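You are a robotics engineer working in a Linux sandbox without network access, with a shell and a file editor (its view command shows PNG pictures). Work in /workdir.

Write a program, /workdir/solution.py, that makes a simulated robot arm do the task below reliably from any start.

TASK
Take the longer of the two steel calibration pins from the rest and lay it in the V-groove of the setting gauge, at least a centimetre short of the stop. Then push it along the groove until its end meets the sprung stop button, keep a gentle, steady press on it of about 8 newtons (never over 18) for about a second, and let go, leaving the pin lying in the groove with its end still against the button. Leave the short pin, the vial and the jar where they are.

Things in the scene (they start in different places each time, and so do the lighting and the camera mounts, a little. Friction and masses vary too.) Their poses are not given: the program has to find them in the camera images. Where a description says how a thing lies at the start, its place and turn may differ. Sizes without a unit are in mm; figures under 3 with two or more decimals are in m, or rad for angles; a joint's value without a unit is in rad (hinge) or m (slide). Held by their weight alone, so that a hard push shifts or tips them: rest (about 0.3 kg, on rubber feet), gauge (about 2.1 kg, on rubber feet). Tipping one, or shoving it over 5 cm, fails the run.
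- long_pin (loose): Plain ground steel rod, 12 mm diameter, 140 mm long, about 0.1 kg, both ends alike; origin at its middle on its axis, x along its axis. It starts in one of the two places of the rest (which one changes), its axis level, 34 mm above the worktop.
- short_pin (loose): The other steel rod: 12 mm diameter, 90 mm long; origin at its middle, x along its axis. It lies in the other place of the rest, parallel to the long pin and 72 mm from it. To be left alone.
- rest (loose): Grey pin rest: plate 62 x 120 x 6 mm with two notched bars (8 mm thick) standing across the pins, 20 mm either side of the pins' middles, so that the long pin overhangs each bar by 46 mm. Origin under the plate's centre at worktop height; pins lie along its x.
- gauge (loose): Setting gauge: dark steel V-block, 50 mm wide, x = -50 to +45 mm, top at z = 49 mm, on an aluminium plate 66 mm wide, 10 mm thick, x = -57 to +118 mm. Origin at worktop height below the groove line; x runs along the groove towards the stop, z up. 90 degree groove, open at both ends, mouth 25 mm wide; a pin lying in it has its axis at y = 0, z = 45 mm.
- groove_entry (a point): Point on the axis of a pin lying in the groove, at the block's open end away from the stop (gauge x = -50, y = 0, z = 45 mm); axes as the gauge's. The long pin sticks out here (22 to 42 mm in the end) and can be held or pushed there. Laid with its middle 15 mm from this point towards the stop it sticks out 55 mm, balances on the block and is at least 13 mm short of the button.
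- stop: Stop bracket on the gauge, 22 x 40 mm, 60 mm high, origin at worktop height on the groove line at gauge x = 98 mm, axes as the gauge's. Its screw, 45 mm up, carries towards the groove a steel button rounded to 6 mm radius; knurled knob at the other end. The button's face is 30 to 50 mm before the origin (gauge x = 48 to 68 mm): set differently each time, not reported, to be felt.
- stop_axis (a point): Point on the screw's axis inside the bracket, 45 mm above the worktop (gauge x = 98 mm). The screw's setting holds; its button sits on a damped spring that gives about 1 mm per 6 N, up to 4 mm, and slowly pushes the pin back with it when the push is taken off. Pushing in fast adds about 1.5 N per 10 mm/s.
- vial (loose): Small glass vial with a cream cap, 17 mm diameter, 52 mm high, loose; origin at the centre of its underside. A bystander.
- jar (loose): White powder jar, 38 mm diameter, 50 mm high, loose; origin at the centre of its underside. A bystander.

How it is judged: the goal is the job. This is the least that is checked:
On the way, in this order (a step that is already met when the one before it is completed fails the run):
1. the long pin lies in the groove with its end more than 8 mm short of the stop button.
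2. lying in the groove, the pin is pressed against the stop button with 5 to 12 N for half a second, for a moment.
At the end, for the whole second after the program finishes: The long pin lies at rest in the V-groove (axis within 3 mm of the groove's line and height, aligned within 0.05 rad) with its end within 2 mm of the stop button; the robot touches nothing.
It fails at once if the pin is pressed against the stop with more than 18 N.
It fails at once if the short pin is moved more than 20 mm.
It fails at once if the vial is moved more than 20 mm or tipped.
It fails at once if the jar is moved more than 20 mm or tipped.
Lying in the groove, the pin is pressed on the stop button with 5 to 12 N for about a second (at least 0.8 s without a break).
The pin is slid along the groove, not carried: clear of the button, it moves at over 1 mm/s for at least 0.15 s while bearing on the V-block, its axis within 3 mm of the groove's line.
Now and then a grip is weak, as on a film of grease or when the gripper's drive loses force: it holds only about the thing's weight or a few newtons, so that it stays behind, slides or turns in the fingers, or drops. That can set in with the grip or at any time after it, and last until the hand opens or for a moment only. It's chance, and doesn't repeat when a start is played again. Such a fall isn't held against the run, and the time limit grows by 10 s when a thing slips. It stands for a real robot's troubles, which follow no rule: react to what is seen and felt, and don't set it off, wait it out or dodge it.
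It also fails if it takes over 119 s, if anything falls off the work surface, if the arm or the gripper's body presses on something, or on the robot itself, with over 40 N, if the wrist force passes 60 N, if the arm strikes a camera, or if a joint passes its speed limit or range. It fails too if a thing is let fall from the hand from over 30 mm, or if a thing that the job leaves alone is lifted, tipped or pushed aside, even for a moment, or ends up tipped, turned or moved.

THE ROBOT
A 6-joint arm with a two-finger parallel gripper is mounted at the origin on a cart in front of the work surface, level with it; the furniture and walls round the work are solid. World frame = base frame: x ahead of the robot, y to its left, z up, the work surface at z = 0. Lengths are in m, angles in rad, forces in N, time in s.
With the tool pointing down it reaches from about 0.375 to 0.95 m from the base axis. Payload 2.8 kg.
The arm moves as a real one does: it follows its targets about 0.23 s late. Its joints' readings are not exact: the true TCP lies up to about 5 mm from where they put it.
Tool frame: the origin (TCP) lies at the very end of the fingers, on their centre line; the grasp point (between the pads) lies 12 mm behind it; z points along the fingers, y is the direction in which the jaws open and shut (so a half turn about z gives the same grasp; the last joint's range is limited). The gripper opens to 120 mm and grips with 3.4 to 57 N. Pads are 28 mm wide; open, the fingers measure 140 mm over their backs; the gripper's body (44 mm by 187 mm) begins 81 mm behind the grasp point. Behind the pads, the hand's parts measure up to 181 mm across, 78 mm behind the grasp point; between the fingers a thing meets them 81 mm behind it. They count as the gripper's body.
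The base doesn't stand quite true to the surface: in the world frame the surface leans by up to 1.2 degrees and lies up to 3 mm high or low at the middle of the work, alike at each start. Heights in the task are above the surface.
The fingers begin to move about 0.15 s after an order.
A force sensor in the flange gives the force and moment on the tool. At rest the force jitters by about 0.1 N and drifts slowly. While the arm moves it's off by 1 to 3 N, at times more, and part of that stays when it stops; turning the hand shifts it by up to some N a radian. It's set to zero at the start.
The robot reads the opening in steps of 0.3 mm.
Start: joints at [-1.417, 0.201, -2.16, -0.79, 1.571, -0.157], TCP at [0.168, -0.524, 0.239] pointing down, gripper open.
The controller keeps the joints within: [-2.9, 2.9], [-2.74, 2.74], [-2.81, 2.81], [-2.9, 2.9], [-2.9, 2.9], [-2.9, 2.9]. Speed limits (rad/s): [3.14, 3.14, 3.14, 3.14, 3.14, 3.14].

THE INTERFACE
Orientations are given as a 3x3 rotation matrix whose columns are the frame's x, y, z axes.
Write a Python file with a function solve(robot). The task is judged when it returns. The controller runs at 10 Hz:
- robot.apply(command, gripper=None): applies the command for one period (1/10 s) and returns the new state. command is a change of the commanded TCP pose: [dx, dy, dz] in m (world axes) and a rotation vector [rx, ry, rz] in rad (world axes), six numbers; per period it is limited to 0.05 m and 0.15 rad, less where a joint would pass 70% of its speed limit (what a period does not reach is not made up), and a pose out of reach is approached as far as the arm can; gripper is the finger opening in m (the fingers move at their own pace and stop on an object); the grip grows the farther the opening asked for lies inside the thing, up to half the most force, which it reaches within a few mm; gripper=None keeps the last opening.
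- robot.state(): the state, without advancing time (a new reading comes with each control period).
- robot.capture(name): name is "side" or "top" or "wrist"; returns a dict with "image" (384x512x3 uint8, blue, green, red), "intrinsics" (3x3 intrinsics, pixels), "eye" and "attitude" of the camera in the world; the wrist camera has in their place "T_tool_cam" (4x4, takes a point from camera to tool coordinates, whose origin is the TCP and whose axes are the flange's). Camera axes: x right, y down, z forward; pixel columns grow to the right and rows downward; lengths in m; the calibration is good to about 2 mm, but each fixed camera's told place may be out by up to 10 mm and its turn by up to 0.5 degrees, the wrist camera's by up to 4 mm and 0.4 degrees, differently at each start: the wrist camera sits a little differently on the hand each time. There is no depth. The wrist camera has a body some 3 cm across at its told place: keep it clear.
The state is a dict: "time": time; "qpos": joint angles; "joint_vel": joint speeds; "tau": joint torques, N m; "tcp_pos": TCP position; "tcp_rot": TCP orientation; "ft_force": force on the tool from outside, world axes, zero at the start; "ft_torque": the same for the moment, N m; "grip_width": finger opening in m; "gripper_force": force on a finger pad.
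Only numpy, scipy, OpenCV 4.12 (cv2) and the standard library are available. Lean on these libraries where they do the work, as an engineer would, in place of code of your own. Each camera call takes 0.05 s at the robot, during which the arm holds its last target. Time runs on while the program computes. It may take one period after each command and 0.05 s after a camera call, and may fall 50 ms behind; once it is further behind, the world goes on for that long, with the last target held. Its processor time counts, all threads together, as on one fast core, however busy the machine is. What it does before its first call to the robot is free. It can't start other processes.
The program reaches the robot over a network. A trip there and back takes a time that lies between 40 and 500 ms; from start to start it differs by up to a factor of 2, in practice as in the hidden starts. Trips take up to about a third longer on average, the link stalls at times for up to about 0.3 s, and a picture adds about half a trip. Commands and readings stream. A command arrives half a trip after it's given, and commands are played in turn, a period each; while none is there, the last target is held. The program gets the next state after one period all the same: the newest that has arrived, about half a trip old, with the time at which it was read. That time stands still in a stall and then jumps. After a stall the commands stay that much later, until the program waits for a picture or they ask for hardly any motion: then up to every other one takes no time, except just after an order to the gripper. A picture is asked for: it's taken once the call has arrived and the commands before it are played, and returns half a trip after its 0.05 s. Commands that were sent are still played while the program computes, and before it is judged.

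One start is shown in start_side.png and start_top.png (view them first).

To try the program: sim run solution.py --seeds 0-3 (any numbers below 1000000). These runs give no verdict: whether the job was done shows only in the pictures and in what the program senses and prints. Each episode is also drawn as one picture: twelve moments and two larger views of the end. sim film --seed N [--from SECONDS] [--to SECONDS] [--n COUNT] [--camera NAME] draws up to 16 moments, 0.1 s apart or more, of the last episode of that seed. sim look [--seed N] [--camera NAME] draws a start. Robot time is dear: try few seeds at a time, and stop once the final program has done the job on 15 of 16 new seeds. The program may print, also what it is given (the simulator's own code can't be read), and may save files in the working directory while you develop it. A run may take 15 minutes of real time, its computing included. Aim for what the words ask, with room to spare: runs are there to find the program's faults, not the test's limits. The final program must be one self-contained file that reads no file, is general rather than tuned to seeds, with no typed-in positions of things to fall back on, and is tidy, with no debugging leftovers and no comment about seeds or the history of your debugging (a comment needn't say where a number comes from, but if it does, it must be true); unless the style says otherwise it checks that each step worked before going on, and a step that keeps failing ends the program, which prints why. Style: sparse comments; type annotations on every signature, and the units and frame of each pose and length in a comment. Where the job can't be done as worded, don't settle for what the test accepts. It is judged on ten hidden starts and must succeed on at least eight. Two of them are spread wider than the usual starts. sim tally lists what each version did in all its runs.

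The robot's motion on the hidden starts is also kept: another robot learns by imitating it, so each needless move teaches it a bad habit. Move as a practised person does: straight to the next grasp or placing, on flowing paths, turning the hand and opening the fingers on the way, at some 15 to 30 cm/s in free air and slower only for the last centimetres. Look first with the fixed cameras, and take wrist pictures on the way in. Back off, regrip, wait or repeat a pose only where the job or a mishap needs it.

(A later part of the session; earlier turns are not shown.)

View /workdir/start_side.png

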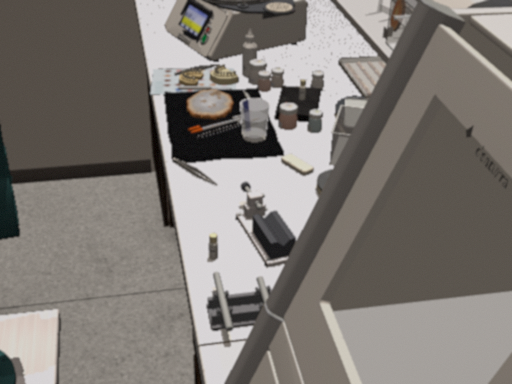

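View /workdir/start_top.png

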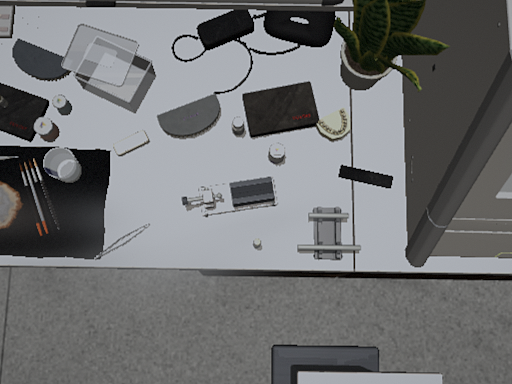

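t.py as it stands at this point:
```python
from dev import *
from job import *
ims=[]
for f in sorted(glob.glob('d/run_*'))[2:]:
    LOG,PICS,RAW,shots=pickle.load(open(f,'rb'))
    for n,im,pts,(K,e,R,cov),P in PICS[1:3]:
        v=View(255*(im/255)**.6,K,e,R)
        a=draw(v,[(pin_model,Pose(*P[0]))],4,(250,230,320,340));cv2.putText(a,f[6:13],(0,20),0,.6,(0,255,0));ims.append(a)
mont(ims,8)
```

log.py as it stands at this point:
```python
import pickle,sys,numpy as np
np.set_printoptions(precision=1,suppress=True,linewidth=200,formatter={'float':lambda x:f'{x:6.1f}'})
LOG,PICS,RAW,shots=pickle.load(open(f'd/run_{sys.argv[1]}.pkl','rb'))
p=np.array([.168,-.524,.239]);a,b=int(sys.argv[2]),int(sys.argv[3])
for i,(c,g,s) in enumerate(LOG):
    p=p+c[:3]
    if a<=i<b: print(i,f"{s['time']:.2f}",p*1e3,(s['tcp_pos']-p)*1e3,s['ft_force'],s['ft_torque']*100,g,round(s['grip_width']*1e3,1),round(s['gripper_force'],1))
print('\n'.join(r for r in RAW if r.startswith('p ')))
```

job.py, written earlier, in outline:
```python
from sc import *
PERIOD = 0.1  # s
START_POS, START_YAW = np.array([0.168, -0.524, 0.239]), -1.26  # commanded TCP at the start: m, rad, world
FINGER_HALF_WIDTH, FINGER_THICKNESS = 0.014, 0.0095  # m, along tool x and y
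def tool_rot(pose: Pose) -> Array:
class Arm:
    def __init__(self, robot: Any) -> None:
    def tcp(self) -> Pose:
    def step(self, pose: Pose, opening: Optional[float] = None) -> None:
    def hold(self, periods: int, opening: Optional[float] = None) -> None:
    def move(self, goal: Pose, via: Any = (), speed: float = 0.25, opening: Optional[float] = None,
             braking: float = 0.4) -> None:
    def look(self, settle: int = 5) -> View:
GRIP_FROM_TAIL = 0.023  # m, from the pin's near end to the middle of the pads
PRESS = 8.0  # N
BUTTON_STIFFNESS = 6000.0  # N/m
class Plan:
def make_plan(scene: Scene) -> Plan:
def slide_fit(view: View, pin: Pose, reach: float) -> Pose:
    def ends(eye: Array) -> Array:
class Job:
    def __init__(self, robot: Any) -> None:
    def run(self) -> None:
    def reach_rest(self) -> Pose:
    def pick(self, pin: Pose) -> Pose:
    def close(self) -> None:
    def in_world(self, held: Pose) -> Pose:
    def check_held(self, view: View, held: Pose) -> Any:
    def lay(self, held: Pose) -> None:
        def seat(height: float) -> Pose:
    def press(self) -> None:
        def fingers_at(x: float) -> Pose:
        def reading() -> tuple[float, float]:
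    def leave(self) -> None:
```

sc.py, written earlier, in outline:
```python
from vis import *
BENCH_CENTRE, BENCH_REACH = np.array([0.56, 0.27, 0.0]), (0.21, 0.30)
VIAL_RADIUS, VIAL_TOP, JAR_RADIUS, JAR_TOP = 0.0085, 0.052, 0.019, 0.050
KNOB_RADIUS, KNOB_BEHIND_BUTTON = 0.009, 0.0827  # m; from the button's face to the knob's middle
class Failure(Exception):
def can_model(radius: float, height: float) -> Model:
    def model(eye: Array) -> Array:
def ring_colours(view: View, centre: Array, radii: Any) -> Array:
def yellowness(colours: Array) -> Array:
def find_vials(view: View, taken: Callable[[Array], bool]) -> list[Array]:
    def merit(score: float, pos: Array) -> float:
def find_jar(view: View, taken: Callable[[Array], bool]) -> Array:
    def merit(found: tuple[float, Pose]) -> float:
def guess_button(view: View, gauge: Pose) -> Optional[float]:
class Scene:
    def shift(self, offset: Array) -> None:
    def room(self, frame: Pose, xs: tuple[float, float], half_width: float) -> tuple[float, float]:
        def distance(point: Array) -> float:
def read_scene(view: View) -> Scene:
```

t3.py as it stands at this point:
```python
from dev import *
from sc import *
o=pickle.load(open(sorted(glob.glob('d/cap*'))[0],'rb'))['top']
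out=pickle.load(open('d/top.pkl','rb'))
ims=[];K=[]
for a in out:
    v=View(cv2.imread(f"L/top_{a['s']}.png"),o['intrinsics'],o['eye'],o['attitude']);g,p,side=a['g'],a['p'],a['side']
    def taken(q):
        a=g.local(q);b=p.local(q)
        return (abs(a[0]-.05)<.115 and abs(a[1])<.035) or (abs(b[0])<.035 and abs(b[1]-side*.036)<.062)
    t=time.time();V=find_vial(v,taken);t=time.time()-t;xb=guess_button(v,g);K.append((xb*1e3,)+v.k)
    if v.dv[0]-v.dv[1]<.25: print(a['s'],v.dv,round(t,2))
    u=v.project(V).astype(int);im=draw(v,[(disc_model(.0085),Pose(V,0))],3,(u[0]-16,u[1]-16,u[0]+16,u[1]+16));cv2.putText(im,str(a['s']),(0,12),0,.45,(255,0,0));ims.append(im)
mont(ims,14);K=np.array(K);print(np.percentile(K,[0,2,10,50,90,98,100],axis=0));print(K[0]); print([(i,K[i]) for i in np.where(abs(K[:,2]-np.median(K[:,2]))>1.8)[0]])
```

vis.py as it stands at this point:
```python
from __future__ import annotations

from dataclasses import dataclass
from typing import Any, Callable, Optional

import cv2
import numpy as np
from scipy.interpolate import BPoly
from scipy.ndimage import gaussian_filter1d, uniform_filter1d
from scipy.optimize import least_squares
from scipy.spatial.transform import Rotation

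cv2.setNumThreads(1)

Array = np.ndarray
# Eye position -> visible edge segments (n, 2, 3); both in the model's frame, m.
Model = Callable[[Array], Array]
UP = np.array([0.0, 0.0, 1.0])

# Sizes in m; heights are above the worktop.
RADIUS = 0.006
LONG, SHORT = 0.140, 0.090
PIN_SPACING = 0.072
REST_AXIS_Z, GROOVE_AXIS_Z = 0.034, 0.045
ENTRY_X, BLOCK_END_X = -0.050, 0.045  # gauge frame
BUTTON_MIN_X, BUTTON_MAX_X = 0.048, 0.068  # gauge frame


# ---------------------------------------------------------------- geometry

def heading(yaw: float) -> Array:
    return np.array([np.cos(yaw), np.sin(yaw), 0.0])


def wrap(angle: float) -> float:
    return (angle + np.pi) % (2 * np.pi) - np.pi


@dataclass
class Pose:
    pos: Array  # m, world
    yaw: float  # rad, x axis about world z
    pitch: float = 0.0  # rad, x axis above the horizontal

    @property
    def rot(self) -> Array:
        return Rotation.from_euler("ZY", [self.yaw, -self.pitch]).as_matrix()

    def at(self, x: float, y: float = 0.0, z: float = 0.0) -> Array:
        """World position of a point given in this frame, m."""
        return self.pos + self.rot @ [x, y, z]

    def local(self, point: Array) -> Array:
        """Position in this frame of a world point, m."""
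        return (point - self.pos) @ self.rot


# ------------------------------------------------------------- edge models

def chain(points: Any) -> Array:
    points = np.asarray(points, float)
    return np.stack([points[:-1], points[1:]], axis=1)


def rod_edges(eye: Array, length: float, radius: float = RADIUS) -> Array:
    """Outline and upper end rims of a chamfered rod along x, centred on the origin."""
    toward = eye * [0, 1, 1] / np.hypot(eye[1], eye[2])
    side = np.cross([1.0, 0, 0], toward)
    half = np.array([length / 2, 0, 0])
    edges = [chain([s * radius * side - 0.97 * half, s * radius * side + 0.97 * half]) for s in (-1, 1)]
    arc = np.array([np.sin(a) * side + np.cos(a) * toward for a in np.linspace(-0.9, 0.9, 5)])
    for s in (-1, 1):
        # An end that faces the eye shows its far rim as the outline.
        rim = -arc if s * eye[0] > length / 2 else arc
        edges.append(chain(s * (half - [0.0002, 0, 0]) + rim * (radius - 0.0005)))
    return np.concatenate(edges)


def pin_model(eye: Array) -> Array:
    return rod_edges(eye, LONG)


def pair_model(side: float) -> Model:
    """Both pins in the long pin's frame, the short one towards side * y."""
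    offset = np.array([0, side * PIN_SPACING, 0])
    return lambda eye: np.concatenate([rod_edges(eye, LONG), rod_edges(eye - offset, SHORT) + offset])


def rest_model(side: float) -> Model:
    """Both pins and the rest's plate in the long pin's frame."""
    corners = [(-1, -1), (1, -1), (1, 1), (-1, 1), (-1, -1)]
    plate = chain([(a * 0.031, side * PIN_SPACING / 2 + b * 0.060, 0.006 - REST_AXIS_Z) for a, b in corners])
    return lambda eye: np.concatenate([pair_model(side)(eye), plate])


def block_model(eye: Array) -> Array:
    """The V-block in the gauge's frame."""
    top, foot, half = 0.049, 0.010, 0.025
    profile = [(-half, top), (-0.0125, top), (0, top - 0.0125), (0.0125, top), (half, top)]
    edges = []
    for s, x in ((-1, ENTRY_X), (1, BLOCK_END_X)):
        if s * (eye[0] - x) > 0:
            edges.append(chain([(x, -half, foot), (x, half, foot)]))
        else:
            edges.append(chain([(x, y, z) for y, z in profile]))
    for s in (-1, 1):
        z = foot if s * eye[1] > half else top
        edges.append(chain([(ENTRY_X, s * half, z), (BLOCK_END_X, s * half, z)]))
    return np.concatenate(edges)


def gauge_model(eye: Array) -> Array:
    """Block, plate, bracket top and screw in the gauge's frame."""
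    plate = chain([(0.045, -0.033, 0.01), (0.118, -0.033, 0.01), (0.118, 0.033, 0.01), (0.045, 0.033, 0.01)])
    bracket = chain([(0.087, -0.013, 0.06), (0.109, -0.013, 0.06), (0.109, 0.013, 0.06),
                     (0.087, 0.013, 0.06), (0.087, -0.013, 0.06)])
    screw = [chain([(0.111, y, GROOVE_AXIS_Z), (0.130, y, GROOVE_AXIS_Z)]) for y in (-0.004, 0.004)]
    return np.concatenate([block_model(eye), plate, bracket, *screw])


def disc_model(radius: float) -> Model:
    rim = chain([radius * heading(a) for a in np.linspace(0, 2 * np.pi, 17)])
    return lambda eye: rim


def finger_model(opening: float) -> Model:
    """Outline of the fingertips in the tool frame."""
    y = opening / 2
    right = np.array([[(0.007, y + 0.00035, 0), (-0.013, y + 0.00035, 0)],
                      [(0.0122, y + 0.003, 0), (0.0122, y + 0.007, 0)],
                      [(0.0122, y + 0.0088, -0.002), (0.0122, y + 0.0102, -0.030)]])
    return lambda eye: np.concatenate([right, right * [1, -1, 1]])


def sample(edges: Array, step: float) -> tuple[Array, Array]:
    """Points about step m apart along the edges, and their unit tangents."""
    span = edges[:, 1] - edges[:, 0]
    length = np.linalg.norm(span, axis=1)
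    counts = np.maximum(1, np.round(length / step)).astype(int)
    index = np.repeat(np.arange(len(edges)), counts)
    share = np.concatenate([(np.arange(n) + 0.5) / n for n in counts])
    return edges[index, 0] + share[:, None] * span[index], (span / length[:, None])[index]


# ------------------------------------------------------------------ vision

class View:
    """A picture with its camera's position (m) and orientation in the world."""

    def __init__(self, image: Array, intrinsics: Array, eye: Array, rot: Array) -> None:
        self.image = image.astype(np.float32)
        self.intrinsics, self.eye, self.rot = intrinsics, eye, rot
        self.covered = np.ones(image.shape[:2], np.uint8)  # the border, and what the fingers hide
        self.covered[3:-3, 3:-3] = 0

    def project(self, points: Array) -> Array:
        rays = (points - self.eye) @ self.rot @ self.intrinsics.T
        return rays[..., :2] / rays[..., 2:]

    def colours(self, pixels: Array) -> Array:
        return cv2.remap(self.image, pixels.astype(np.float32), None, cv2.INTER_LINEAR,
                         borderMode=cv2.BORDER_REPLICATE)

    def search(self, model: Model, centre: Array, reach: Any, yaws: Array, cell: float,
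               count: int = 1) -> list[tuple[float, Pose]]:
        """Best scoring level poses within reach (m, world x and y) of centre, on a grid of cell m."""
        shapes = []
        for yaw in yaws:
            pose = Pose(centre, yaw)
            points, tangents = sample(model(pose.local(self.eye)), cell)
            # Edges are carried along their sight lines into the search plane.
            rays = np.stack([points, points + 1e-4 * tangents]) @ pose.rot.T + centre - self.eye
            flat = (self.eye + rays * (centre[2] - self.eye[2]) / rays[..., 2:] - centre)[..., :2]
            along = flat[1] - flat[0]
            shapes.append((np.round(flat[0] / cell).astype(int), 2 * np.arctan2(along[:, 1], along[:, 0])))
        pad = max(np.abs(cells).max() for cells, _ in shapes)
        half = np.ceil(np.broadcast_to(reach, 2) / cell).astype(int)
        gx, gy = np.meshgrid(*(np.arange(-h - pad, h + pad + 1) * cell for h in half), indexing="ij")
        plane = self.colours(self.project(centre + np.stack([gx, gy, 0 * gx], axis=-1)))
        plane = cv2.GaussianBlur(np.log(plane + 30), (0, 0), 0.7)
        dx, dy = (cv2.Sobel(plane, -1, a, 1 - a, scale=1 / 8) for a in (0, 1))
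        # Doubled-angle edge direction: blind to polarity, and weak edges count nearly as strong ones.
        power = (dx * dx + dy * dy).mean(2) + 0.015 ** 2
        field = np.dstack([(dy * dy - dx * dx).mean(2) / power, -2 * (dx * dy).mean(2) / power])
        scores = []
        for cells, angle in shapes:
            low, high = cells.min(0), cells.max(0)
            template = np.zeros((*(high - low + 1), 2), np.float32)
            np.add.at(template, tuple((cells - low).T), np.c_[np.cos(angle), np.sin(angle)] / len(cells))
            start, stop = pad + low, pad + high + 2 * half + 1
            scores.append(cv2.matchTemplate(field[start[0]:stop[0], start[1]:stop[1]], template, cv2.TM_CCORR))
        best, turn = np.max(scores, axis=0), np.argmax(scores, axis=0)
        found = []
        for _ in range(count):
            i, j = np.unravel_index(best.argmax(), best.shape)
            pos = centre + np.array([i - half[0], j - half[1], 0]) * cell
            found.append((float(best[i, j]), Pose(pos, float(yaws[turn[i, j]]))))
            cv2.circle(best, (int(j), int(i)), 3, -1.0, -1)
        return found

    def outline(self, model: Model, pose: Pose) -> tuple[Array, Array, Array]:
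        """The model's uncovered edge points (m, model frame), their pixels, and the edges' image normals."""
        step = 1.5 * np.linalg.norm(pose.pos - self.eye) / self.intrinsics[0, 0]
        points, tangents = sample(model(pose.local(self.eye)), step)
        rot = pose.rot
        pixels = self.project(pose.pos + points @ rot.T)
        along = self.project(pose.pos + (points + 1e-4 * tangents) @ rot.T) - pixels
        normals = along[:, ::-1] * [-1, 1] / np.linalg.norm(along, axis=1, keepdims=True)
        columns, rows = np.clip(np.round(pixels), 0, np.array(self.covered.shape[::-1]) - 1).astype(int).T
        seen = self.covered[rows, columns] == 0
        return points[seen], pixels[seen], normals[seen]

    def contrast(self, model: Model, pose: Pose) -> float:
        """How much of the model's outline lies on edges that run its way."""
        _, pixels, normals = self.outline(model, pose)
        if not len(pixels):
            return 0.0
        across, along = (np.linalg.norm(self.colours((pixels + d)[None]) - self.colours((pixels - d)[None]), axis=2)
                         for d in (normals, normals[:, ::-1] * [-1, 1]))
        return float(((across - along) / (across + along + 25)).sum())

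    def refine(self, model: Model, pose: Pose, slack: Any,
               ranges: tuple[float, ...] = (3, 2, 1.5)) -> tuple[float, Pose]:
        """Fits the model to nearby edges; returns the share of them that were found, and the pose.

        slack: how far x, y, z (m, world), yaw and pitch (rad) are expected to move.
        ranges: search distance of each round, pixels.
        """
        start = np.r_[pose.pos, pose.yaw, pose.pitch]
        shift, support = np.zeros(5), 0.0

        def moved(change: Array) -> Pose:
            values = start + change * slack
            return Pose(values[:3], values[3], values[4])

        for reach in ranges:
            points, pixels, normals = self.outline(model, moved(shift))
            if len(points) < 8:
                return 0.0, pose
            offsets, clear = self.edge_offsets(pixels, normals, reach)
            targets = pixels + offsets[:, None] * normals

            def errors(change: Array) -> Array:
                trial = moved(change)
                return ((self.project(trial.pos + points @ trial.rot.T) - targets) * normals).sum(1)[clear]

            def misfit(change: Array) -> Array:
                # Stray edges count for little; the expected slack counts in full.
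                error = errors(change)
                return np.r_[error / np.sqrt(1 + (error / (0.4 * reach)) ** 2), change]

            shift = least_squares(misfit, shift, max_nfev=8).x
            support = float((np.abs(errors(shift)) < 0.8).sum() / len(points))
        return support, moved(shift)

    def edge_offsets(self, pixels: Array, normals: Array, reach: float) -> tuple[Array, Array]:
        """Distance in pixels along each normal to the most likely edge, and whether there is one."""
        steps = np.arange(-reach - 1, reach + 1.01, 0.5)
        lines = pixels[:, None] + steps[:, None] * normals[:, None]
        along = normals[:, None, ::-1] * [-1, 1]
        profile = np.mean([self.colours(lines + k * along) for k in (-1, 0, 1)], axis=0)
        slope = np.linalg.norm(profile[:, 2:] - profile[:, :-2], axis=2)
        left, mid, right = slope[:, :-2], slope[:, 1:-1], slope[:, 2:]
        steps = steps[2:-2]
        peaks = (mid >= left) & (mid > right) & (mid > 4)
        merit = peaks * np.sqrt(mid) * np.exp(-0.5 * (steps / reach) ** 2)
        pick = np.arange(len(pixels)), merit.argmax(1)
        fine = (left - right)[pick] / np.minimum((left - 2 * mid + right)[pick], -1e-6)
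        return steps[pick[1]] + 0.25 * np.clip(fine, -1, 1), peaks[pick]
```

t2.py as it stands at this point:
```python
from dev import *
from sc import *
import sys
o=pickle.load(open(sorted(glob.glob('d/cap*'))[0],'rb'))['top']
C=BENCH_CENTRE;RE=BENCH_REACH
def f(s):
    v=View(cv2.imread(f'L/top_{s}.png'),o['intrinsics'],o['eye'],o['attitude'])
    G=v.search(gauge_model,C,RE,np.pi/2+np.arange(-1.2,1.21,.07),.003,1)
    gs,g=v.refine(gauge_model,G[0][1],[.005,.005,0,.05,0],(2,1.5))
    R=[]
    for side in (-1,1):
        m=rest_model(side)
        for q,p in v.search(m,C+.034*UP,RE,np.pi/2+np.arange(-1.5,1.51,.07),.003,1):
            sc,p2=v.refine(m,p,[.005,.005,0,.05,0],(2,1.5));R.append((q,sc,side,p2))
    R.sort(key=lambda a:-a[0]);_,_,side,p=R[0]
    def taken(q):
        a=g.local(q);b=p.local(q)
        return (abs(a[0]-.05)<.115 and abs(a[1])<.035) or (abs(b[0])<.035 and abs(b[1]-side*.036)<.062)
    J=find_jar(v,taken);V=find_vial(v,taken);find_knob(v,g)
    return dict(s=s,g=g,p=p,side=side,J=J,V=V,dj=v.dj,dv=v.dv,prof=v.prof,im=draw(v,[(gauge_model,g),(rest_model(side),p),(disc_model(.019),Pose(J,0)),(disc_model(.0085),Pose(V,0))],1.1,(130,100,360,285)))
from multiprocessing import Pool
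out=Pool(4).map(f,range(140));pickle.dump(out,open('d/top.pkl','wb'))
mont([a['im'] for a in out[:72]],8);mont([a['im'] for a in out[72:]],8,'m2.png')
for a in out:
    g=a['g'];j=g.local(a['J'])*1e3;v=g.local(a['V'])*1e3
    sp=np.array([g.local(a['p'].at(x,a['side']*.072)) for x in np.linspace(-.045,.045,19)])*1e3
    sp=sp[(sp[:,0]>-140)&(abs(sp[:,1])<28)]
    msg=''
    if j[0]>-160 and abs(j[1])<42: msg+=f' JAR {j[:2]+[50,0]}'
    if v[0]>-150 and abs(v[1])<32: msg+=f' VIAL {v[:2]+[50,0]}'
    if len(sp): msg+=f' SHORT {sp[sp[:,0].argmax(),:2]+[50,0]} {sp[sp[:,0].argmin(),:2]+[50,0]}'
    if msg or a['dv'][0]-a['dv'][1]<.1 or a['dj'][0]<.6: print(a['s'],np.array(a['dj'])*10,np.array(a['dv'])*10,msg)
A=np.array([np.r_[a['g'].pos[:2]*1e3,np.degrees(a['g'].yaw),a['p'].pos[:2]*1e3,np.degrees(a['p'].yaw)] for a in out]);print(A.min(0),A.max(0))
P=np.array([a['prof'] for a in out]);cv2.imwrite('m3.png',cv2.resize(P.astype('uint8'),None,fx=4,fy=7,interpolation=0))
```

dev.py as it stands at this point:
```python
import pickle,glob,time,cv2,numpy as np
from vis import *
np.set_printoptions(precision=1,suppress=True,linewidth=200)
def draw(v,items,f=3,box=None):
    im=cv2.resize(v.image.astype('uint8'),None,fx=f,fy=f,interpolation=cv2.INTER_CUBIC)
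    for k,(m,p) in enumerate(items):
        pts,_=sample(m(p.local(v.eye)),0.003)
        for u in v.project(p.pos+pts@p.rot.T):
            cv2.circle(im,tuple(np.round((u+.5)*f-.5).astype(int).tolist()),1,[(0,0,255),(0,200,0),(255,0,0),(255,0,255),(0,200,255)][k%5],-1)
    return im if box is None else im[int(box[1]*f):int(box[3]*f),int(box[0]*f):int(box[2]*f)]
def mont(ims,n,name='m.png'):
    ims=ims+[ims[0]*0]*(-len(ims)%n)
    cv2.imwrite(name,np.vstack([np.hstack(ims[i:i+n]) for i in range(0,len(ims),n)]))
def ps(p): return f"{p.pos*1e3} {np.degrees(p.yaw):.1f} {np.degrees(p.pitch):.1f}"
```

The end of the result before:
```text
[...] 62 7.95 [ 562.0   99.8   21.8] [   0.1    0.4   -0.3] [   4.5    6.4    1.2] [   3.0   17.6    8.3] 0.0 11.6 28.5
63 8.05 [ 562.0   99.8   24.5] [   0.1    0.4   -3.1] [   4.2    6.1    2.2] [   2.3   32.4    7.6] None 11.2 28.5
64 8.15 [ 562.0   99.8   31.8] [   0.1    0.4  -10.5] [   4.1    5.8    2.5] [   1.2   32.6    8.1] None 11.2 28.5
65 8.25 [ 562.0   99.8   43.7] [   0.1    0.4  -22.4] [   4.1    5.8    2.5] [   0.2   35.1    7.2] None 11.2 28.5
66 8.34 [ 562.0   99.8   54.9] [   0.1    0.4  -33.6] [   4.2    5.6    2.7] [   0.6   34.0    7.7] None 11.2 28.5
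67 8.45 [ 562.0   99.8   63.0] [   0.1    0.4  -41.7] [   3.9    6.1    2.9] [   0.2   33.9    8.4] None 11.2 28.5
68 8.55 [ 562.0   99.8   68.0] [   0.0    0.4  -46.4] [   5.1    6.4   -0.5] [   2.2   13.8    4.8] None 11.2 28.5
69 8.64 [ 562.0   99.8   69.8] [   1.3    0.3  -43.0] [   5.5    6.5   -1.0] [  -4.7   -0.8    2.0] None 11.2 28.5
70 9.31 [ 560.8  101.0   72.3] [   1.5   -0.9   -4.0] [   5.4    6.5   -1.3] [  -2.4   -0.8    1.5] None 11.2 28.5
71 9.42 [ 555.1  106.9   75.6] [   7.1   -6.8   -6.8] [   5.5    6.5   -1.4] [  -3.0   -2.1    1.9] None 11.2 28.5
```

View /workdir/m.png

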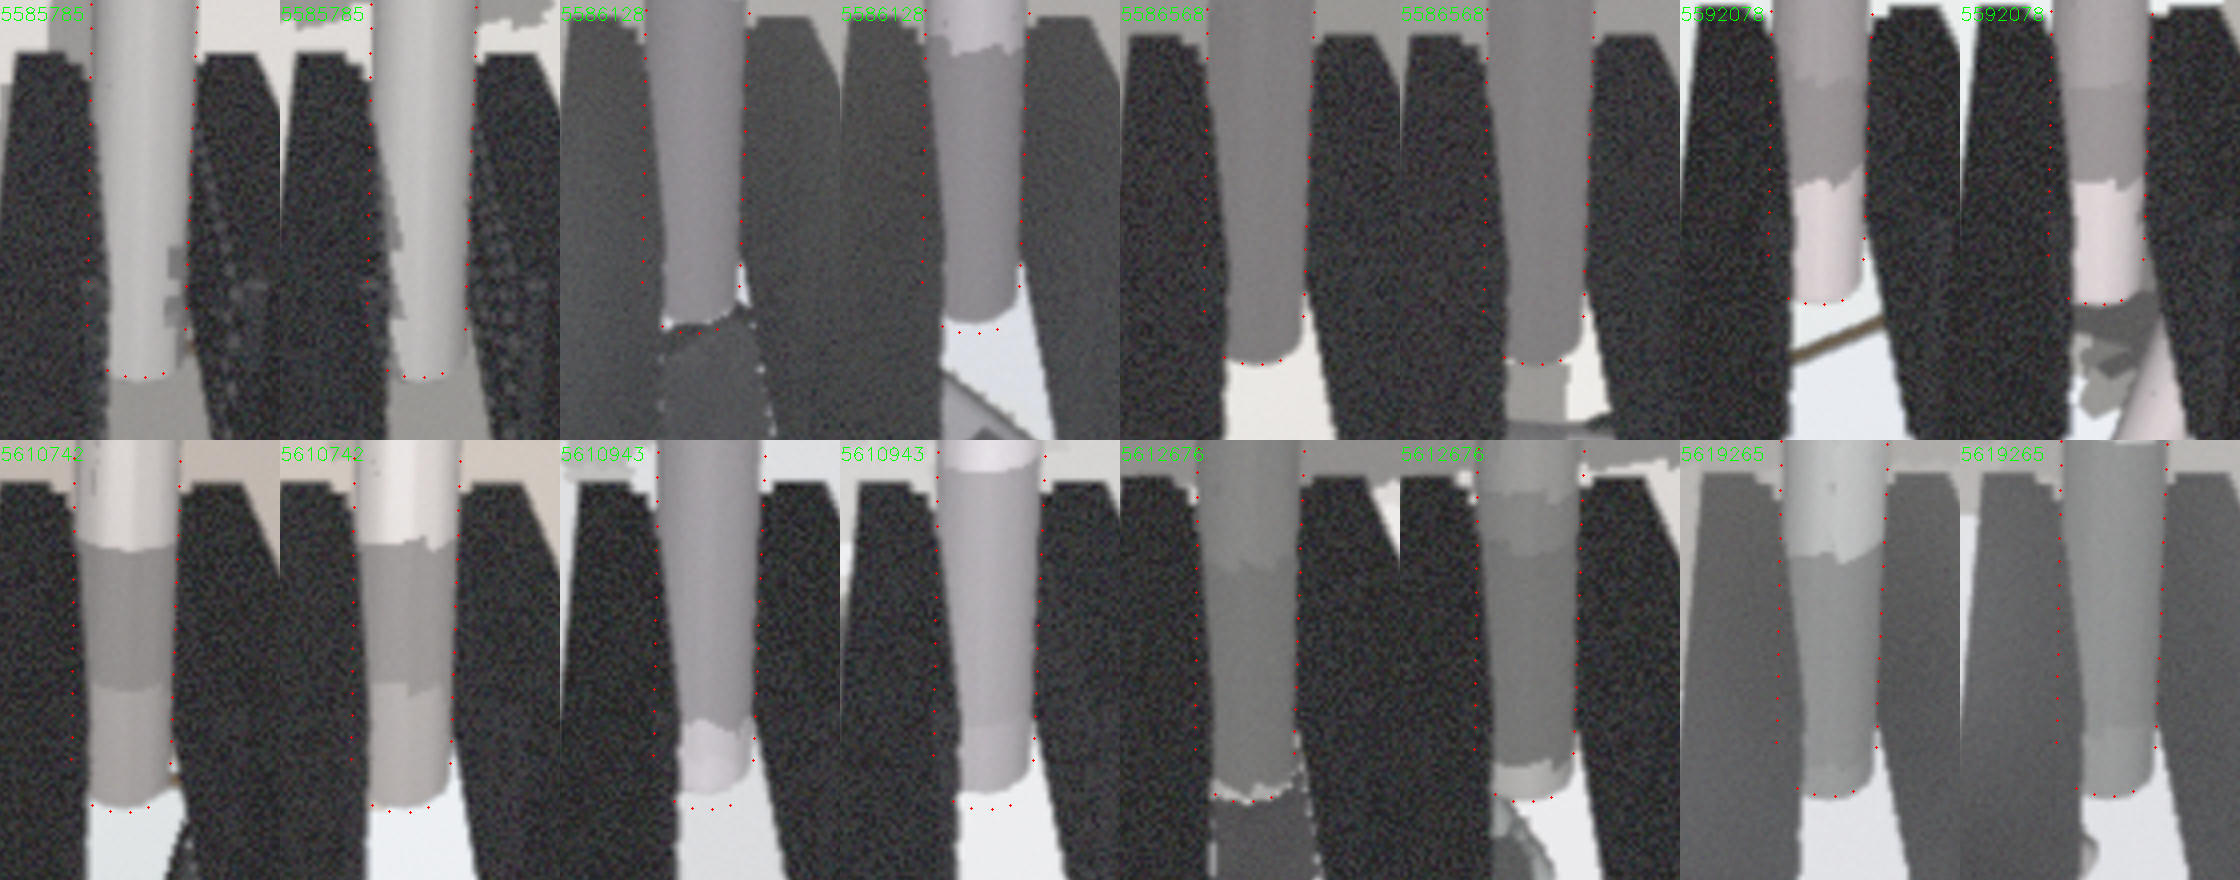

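```bash
cd /workdir; cat > t.py <<'E'
from dev import *
for f in sorted(glob.glob('d/run_*')):
    LOG,PICS,RAW,shots=pickle.load(open(f,'rb'))
    a=[i for i,l in enumerate(LOG) if l[2]['gripper_force']>1][0];k=[i for i,l in enumerate(LOG) if l[1]==0.018][0]
    print(f[6:13],a,*[int(l[2]['gripper_force']) for l in LOG[a:k+3]])
E
python t.py; python log.py 5612676 62 110 | grep -v '^p'
```

```text
5493537 62 28 28 28 28 28 28 28 28 28 28 28 28 28 28 28 28 28 28 28 28 28 28 28 28 28 28 28 28 28 28 28 28 28 28 28 28 28 28 28 28
5495323 61 28 28 28 28 28 28 28 28 28 28 28 28 28 28 28 28 28 28 28 28 28 28 28 28 28 28 28 28 28 28 28 28 28 28 28 28 28 28 28 28 28 28 28 28
5585785 63 28 28 28 28 28 28 28 28 28 28 28 28 28 28 28 28 28 28 28 28 28 28 28 28 28 28 28 28 28 28 28 28 28 28 28 28 28 28 28 28 28 28
5586128 65 13 28 15 2 2 2 2 28 28 28 28 28 28 28 28 28 28 28 28 28 28 28 28 28 28 28 28 28 28 28 28 28 28 28 28 28 28 28 28 28 28 28
5586568 62 28 28 28 28 28 28 28 28 28 28 28 28 28 28 28 28 28 28 28 28 28 28 28 28 28 28 28 28 28 28 28 28 28 28 28 28 28 28 28 28 28 28
5592078 62 28 28 20 20 20 20 20 20 28 28 28 28 28 28 28 28 28 28 28 28 28 28 28 28 28 28 28 28 28 28 28 28 28 28 28 28 28 28 28 28 28 28
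5610742 62 28 28 28 28 28 28 28 28 28 28 28 28 28 28 28 28 28 28 28 28 28 28 28 28 28 28 28 28 28 28 28 28 28 28 28 28 28 28 28 28 28 28
5610943 65 13 28 11 2 2 2 2 28 28 28 28 28 28 28 28 28 28 28 28 28 28 28 28 28 28 28 28 28 28 28 28 28 28 28 28 28 28 28 28 28 28 28
5612676 65 28 28 15 15 15 15 15 15 28 28 28 28 28 28 28 28 28 28 28 28 28 28 28 28 28 28 28 28 28 28 28 28 28 28 28 28 28 28 28 28
5619265 62 28 28 28 28 28 28 28 28 28 28 28 28 28 28 28 28 28 28 28 28 28 28 28 28 28 28 28 28 28 28 28 28 28 28 28 28 28 28 28 28 28
62 8.03 [ 563.2  101.8   22.0] [   0.3    0.4    0.6] [  -3.1   -2.5    0.4] [  -5.0    6.6    4.6] 0.0 26.9 0.0
63 8.12 [ 563.2  101.8   22.0] [   0.4    0.4    0.2] [  -3.4   -1.9    0.3] [  -4.7    7.2    4.3] 0.0 26.9 0.0
64 8.23 [ 563.2  101.8   22.0] [   0.3    0.4   -0.1] [  -3.1   -2.5   -0.2] [  -5.8    6.9    4.8] 0.0 17.3 0.0
65 8.33 [ 563.2  101.8   22.0] [   0.2    0.2   -0.3] [  -4.8   -3.3    1.9] [ -15.5   44.9   10.9] 0.0 11.2 28.5
66 8.43 [ 563.2  101.8   24.7] [   0.2    0.2   -3.0] [  -4.8   -3.1    2.4] [ -14.4   43.6   10.6] None 11.2 28.5
67 8.53 [ 563.2  101.8   32.0] [   0.0    0.1  -10.6] [  -4.2   -3.4    1.5] [ -16.6   28.8    8.7] None 11.6 15.5
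68 8.63 [ 563.2  101.8   43.9] [   0.0    0.1  -22.5] [  -3.9   -3.4    1.4] [ -17.6   28.5    8.7] None 11.6 15.1
69 8.72 [ 563.2  101.8   55.1] [   0.0    0.1  -33.8] [  -3.9   -3.3    1.5] [ -18.2   28.0    9.1] None 11.6 15.1
70 8.83 [ 563.2  101.8   63.2] [   0.0    0.1  -41.8] [  -4.3   -3.1    1.2] [ -18.5   27.9    9.0] None 11.6 15.1
71 8.93 [ 563.2  101.8   68.1] [   0.0    0.1  -46.8] [  -4.0   -3.4    1.3] [ -18.1   26.5    9.0] None 11.6 15.1
72 9.03 [ 563.2  101.8   70.0] [   0.4    0.3  -46.2] [  -4.1   -1.9   -1.5] [  -9.2   24.5    9.9] None 11.6 15.1
73 9.76 [ 563.4  103.0   72.6] [   0.1   -0.9   -4.0] [  -3.6   -2.2   -0.7] [  -7.3    5.5    3.5] None 11.2 28.5
74 9.86 [ 564.5  110.2   76.5] [  -1.1   -8.1   -7.6] [  -3.2   -1.8   -0.4] [  -7.0    6.0    4.5] None 11.2 28.5
75 9.96 [ 566.4  122.9   79.7] [  -3.1  -20.8  -10.5] [  -3.1   -2.3   -0.3] [  -8.6    5.2    5.7] None 11.2 28.5
76 10.06 [ 569.1  140.6   81.7] [  -5.7  -38.5  -12.4] [  -3.1   -1.7   -0.5] [  -7.3    6.7    3.9] None 11.2 28.5
77 10.15 [ 572.4  161.8   82.2] [  -9.0  -59.7  -12.8] [  -3.4   -2.2   -1.0] [  -7.8    4.7    4.4] None 11.2 28.5
78 10.26 [ 575.2  180.4   80.8] [ -12.0  -78.3  -10.4] [  -3.4   -1.4   -1.5] [  -7.4    5.2    5.5] None 11.2 28.5
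79 10.36 [ 577.5  195.7   77.9] [ -15.2  -92.1   -5.9] [  -3.5   -3.4   -1.2] [ -17.3    1.1    4.8] None 11.2 28.5
80 10.46 [ 579.3  207.4   73.5] [ -18.1  -95.9   -0.2] [  -2.7   -2.7   -0.7] [ -12.5    8.7    5.0] None 11.2 28.5
81 10.55 [ 580.4  214.6   67.9] [ -16.6  -91.7    8.2] [  -3.8   -3.5    1.6] [ -10.6    5.1    6.8] None 11.2 28.5
82 10.65 [ 580.7  217.0   62.8] [ -14.2  -77.9   15.5] [  -5.1   -0.9    1.1] [  -9.4    9.7    5.0] None 11.2 28.5
83 10.75 [ 580.8  217.2   60.7] [  -9.4  -60.3   21.8] [  -4.7   -1.8    0.0] [  -5.3    7.0    5.0] None 11.2 28.5
84 10.86 [ 580.8  217.2   60.7] [  -6.4  -42.5   21.2] [  -4.5   -1.2    1.1] [  -5.7    8.3    6.1] None 11.2 28.5
85 10.96 [ 580.8  217.2   60.7] [  -4.4  -28.3   18.5] [  -2.9   -0.5   -2.2] [  -2.8    7.0    3.8] None 11.2 28.5
86 11.06 [ 580.8  217.2   60.7] [  -2.9  -17.3   14.4] [  -3.1    0.2   -0.4] [  -1.2    6.7    5.2] None 11.2 28.5
87 11.15 [ 580.8  217.2   60.7] [  -2.9  -10.8    9.3] [  -4.1   -0.7   -1.2] [  -1.3    6.6    5.9] None 11.2 28.5
88 11.25 [ 580.8  217.2   60.7] [  -3.5   -6.9    4.2] [  -4.7   -1.4   -0.4] [  -5.5    9.5    5.7] None 11.2 28.5
89 12.16 [ 580.4  217.5   57.6] [   0.5    0.1    2.6] [  -2.9   -1.8   -0.6] [  -7.9    7.5    4.4] None 11.2 28.5
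90 12.26 [ 579.9  218.0   52.6] [   1.0   -0.4    7.6] [  -3.0   -1.8   -0.7] [  -7.5    6.8    5.0] None 11.2 28.5
91 12.35 [ 579.6  218.3   48.2] [   1.4   -0.7   12.0] [  -3.1   -2.0   -0.8] [  -8.2    6.6    5.4] None 11.2 28.5
92 12.45 [ 579.4  218.5   44.3] [   1.6   -0.9   15.9] [  -3.2   -1.8   -0.7] [  -6.4    6.8    4.5] None 11.2 28.5
93 12.56 [ 579.3  218.7   41.0] [   1.8   -1.0   19.1] [  -3.2   -1.6   -0.7] [  -6.6    6.8    4.2] None 11.2 28.5
94 12.65 [ 579.2  218.7   38.3] [   1.9   -0.9   20.7] [  -3.1   -0.3   -0.2] [  -5.2    6.7    4.4] None 11.2 28.5
95 12.74 [ 579.2  218.8   36.2] [   1.6   -0.7   19.9] [  -2.9   -0.5   -0.2] [  -2.9    8.4    4.4] None 11.2 28.5
96 12.85 [ 579.1  218.8   34.7] [   1.0   -0.4   17.0] [  -3.6   -0.4   -1.2] [  -4.2    6.8    3.9] None 11.2 28.5
97 12.95 [ 579.1  218.8   33.7] [   0.7   -0.1   14.0] [  -4.2   -0.5   -0.1] [  -4.5    8.2    5.2] None 11.2 28.5
98 13.06 [ 579.1  218.8   33.3] [   0.4    0.2   10.5] [  -4.3   -1.2    0.9] [   5.1   18.1   11.2] None 11.2 28.5
99 13.15 [ 579.1  218.8   33.3] [   0.8    0.6    8.2] [  -5.0   -1.5    2.8] [  15.8   26.1   16.0] None 11.2 28.5
100 13.26 [ 579.1  218.8   33.3] [   1.1    0.8    5.8] [  -4.3   -1.8    3.3] [  20.7   25.1   17.7] None 11.2 28.5
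101 13.36 [ 579.1  218.8   33.3] [   0.8    0.7    3.4] [  -4.4   -2.0    3.1] [  22.1   17.4   11.6] None 11.2 28.5
102 13.46 [ 579.1  218.8   33.3] [   0.7    0.8    1.8] [  -3.9   -1.8    3.6] [  24.2   15.4    9.7] 0.018 11.2 28.5
103 13.56 [ 579.1  218.8   33.3] [   0.6    0.9    1.0] [  -6.9   -2.6    7.7] [  13.4   74.4    6.9] 0.018 11.2 28.5
104 13.66 [ 579.1  218.8   33.3] [   0.5    1.0    0.7] [  -8.5   -2.6    9.5] [  10.8  100.4    8.9] 0.018 11.2 28.5
105 13.76 [ 578.6  215.8   33.8] [   1.0    4.1    0.0] [  -8.5   -2.9    9.4] [  10.7  101.7    9.2] None 11.2 28.5
106 13.86 [ 577.2  207.6   35.3] [   2.4   12.3   -1.5] [  -8.8   -2.6    9.9] [  11.1  108.8    8.4] None 11.2 28.5
107 13.95 [ 575.2  195.8   37.4] [   3.9   23.4   -4.8] [  -3.9   -0.8   -0.7] [   2.6    5.8    4.2] None 15.6 0.0
108 14.05 [ 573.7  186.8   39.1] [   5.4   32.5   -6.5] [  -2.6   -0.8    0.2] [   1.6    3.3    5.0] None 17.7 0.0
109 14.16 [ 572.8  181.2   40.1] [   6.0   37.8   -7.9] [  -4.0   -1.4   -0.2] [  -3.1    7.4    4.6] None 18.0 0.0
```

```bash
cd /workdir; python - <<'E'
s=open('vis.py').read()
a=s.index('    def refine');b=s.index('    def edge_offsets')
s=s[:a]+s[b:]+'''

def fit(views: list[View], model: Model, pose: Pose, slack: Any,
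        ranges: tuple[float, ...] = (3, 2, 1.5)) -> tuple[float, Pose]:
    """Fits the model to nearby edges; returns the share of its outline that was found, and the pose.

    slack: how far x, y, z (m, the views' frame), yaw and pitch (rad) are expected to move.
    ranges: search distance of each round, pixels.
    """
    start = np.r_[pose.pos, pose.yaw, pose.pitch]

    def moved(change: Array) -> Pose:
        values = start + change * slack
        return Pose(values[:3], values[3], values[4])

    def errors(change: Array, matches: list[tuple[View, Array, Array, Array]]) -> Array:
        trial = moved(change)
        return np.concatenate([((view.project(trial.pos + points @ trial.rot.T) - targets) * normals).sum(1)
                               for view, points, targets, normals in matches])

    def misfit(change: Array, matches: list[tuple[View, Array, Array, Array]], reach: float) -> Array:
        # Stray edges count for little; the expected slack counts in full.
        error = errors(change, matches)
        return np.r_[error / np.sqrt(1 + (error / (0.4 * reach)) ** 2), change]

    shift, support = np.zeros(5), 0.0
    for reach in ranges:
        matches, total = [], 0
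        for view in views:
            points, pixels, normals = view.outline(model, moved(shift))
            if len(points) >= 8:
                offsets, clear = view.edge_offsets(pixels, normals, reach)
                matches.append((view, points[clear], (pixels + offsets[:, None] * normals)[clear], normals[clear]))
                total += len(points)
        if not matches:
            return 0.0, pose
        shift = least_squares(misfit, shift, args=(matches, reach), max_nfev=8).x
        support = float((np.abs(errors(shift, matches)) < 0.8).sum() / total)
    return support, moved(shift)
'''
s=s.replace('''    def project(self''','''    def seen_from(self, frame: Pose) -> View:
        """The same picture with the camera's pose given in frame."""
        view = copy(self)
        view.eye, view.rot = frame.local(self.eye), frame.rot.T @ self.rot
        return view

    def project(self''').replace('from dataclasses','from copy import copy\nfrom dataclasses')
s=s.replace('(across + along + 25)).sum())','(across + along + 25)).sum() / (len(pixels) + 10))')
s=s.replace('''def pair_model''','''def shifted(model: Model, offset: Any) -> Model:
    """The model with its origin moved to offset (m) in a new frame."""
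    return lambda eye: model(eye - offset) + offset


def pair_model''')
s=s.replace('''    @property
    def rot(self) -> Array:
        return Rotation.from_euler("ZY", [self.yaw, -self.pitch]).as_matrix()
''','''    @cached_property
    def rot(self) -> Array:
        return Rotation.from_euler("ZY", [self.yaw, -self.pitch]).as_matrix()
''').replace('from typing','from functools import cached_property\nfrom typing')
s=s.replace('''    def local(self''','''    def carry(self, inner: Pose) -> Pose:
        """World pose of a pose given in this frame; one of the two must be level or unturned."""
        return Pose(self.at(*inner.pos), self.yaw + inner.yaw, self.pitch + inner.pitch)

    def local(self''')
open('vis.py','w').write(s)
import re
for f in ('sc.py','job.py'):
    s=open(f).read();s=re.sub(r'(\w+)\.refine\(',r'fit([\1], ',s);open(f,'w').write(s)
E
cat > t.py <<'E'
from dev import *
from job import *
for f in sorted(glob.glob('d/run_*'))[2:]:
    LOG,PICS,RAW,shots=pickle.load(open(f,'rb'))
    out=[]
    for n,im,pts,(K,e,R,cov),P in PICS[1:3]:
        v=View(im,K,e,R);v.covered=cov
        p=Pose(*P[0]);g=Pose(p.at(-.047),p.yaw,p.pitch);v=v.seen_from(g)
        m=shifted(pin_model,np.array([.047,0,0]))
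        H=[(v.contrast(m,Pose(np.array([0,0,-z]),0,-np.radians(a))),z,a) for z in (0,.003,.006) for a in range(0,80,3)]
        c,z,a=max(H)
        s,q=fit([v],m,Pose(np.array([0,0,-z]),0,-np.radians(a)),[.0002,.0005,.003,.005,.1])
        out.append(f'{H[0][0]:.2f} {c:.2f} {z} {a} | {s:.2f} {ps(q)}')
    print(f[6:13],'   '.join(out))
E
python t.py
cat > t3.py <<'E'
from dev import *
from sc import *
o=pickle.load(open(sorted(glob.glob('d/cap*'))[0],'rb'))['top']
def ridge(view,pin,side):
    pts=np.array([[[pin.at(x,y0+dy,dz) for x in np.arange(-.042,.043,.006) for y0 in (0,side*.072)] for dy,dz in ((0,.006),(-.0075,0),(.0075,0))]])[0]
    c=np.log(view.colours(view.project(pts)).mean(2)+10)
    return np.clip(c[0]-(c[1]+c[2])/2,-.3,.3).mean()
def f(s):
    v=View(cv2.imread(f'L/top_{s}.png'),o['intrinsics'],o['eye'],o['attitude'])
    turns = np.pi / 2 + np.arange(-1.4, 1.41, 0.07);L=[]
    for side in (-1,1):
        for q,p in v.search(rest_model(side),BENCH_CENTRE+.034*UP,BENCH_REACH,turns,.003,3):
            _,p=fit([v],rest_model(side),p,[.005,.005,0,.05,0],(2,1.5))
            L.append((v.contrast(rest_model(side),p)+ridge(v,p,side)+q,q,side,p))
    L.sort(key=lambda a:-a[0]);_,q,side,p=L[0]
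    u=v.project(p.at(0,side*.036)).astype(int);im=draw(v,[(pair_model(side),p)],2,(u[0]-38,u[1]-38,u[0]+38,u[1]+38));cv2.putText(im,str(s),(0,12),0,.45,(255,0,0))
    return im,q<max(l[1] for l in L),L[0][0]-max(l[0] for l in L if l[2]!=side)
from multiprocessing import Pool
R=Pool(4).map(f,range(140));mont([r[0] for r in R],14);print([i for i,r in enumerate(R) if r[1]],sorted(r[2] for r in R)[:5])
E
sed -i 's/sample(m(p.local(v.eye)),0.003)/sample(m(p.local(v.eye)),0.007)/' dev.py; OMP_NUM_THREADS=1 python t3.py
```

View /workdir/m.png

```text
5585785 0.48 0.52 0.003 0 | 0.77 [ 0.  -0.5 -1.6] 0.4 2.0   0.52 0.52 0.003 0 | 0.87 [-0.  -0.6 -5.5] -0.2 -2.2
5586128 0.35 0.47 0.006 3 | 0.71 [ 0.   0.  -1.8] 0.4 0.4   0.41 0.61 0.003 3 | 0.97 [-0.  -0.1 -3.5] -0.1 -5.3
5586568 0.47 0.47 0 0 | 0.78 [0.  0.  0.3] 0.2 0.7   0.51 0.55 0.003 0 | 0.88 [ 0.  -0.5 -4.9] -0.1 -1.6
5592078 0.31 0.46 0 6 | 0.87 [ 0.   0.  -0.9] -0.1 -4.3   0.40 0.51 0 6 | 0.94 [ 0.  -0.1 -2.2] -0.6 -11.0
5610742 0.48 0.53 0.006 3 | 0.78 [-0.  -0.1 -0.5] 0.2 1.4   0.63 0.63 0.003 0 | 0.89 [-0.  -0.2 -2.2] -0.2 -4.5
5610943 0.31 0.54 0.003 3 | 0.80 [ 0.   0.1 -2.7] 0.2 0.4   0.45 0.68 0.003 3 | 0.95 [-0.  -0.2 -4.3] -0.1 -3.5
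5612676 0.29 0.50 0 9 | 0.75 [ 0.   0.1 -0.9] 0.4 -4.2   0.34 0.57 0 9 | 0.92 [-0.   0.1  0.2] -0.2 -11.7
5619265 0.42 0.42 0 0 | 0.96 [ 0.  -0.   0.9] -0.2 0.6   0.52 0.52 0 0 | 0.94 [-0.  -0.1 -0.4] -0.5 -2.7
[5, 17, 24, 29, 55, 75, 88, 101, 105, 124] [np.float32(0.026930273), np.float32(0.057634234), np.float32(0.06955814), np.float32(0.07890308), np.float32(0.09278768)]
```

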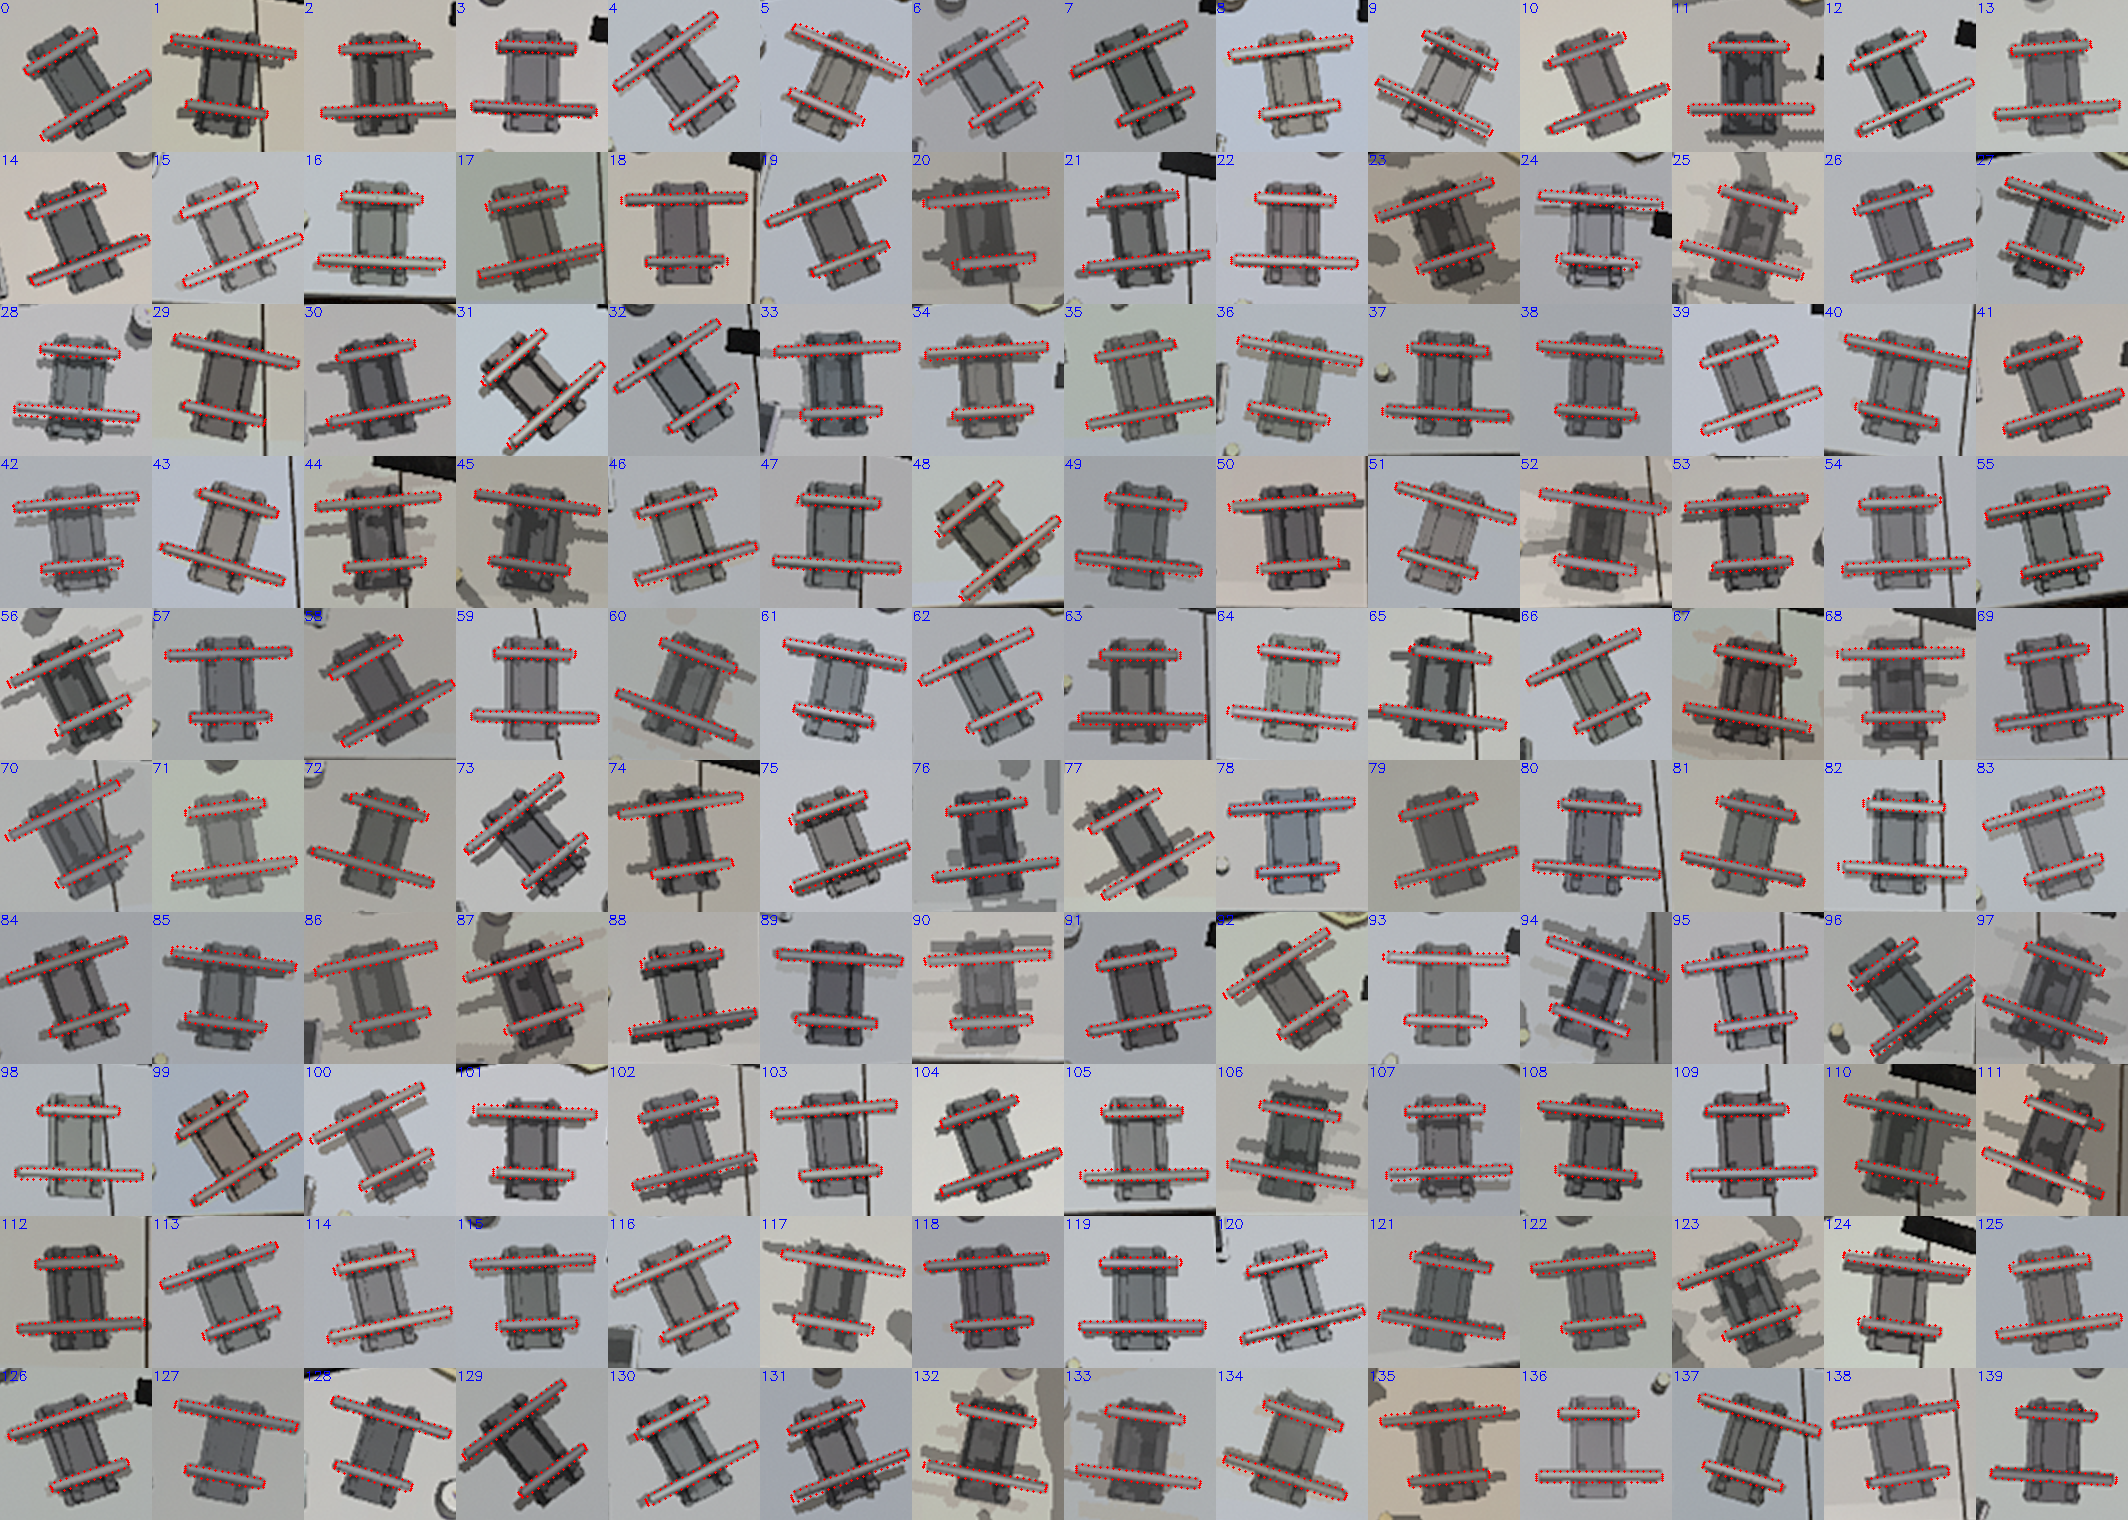

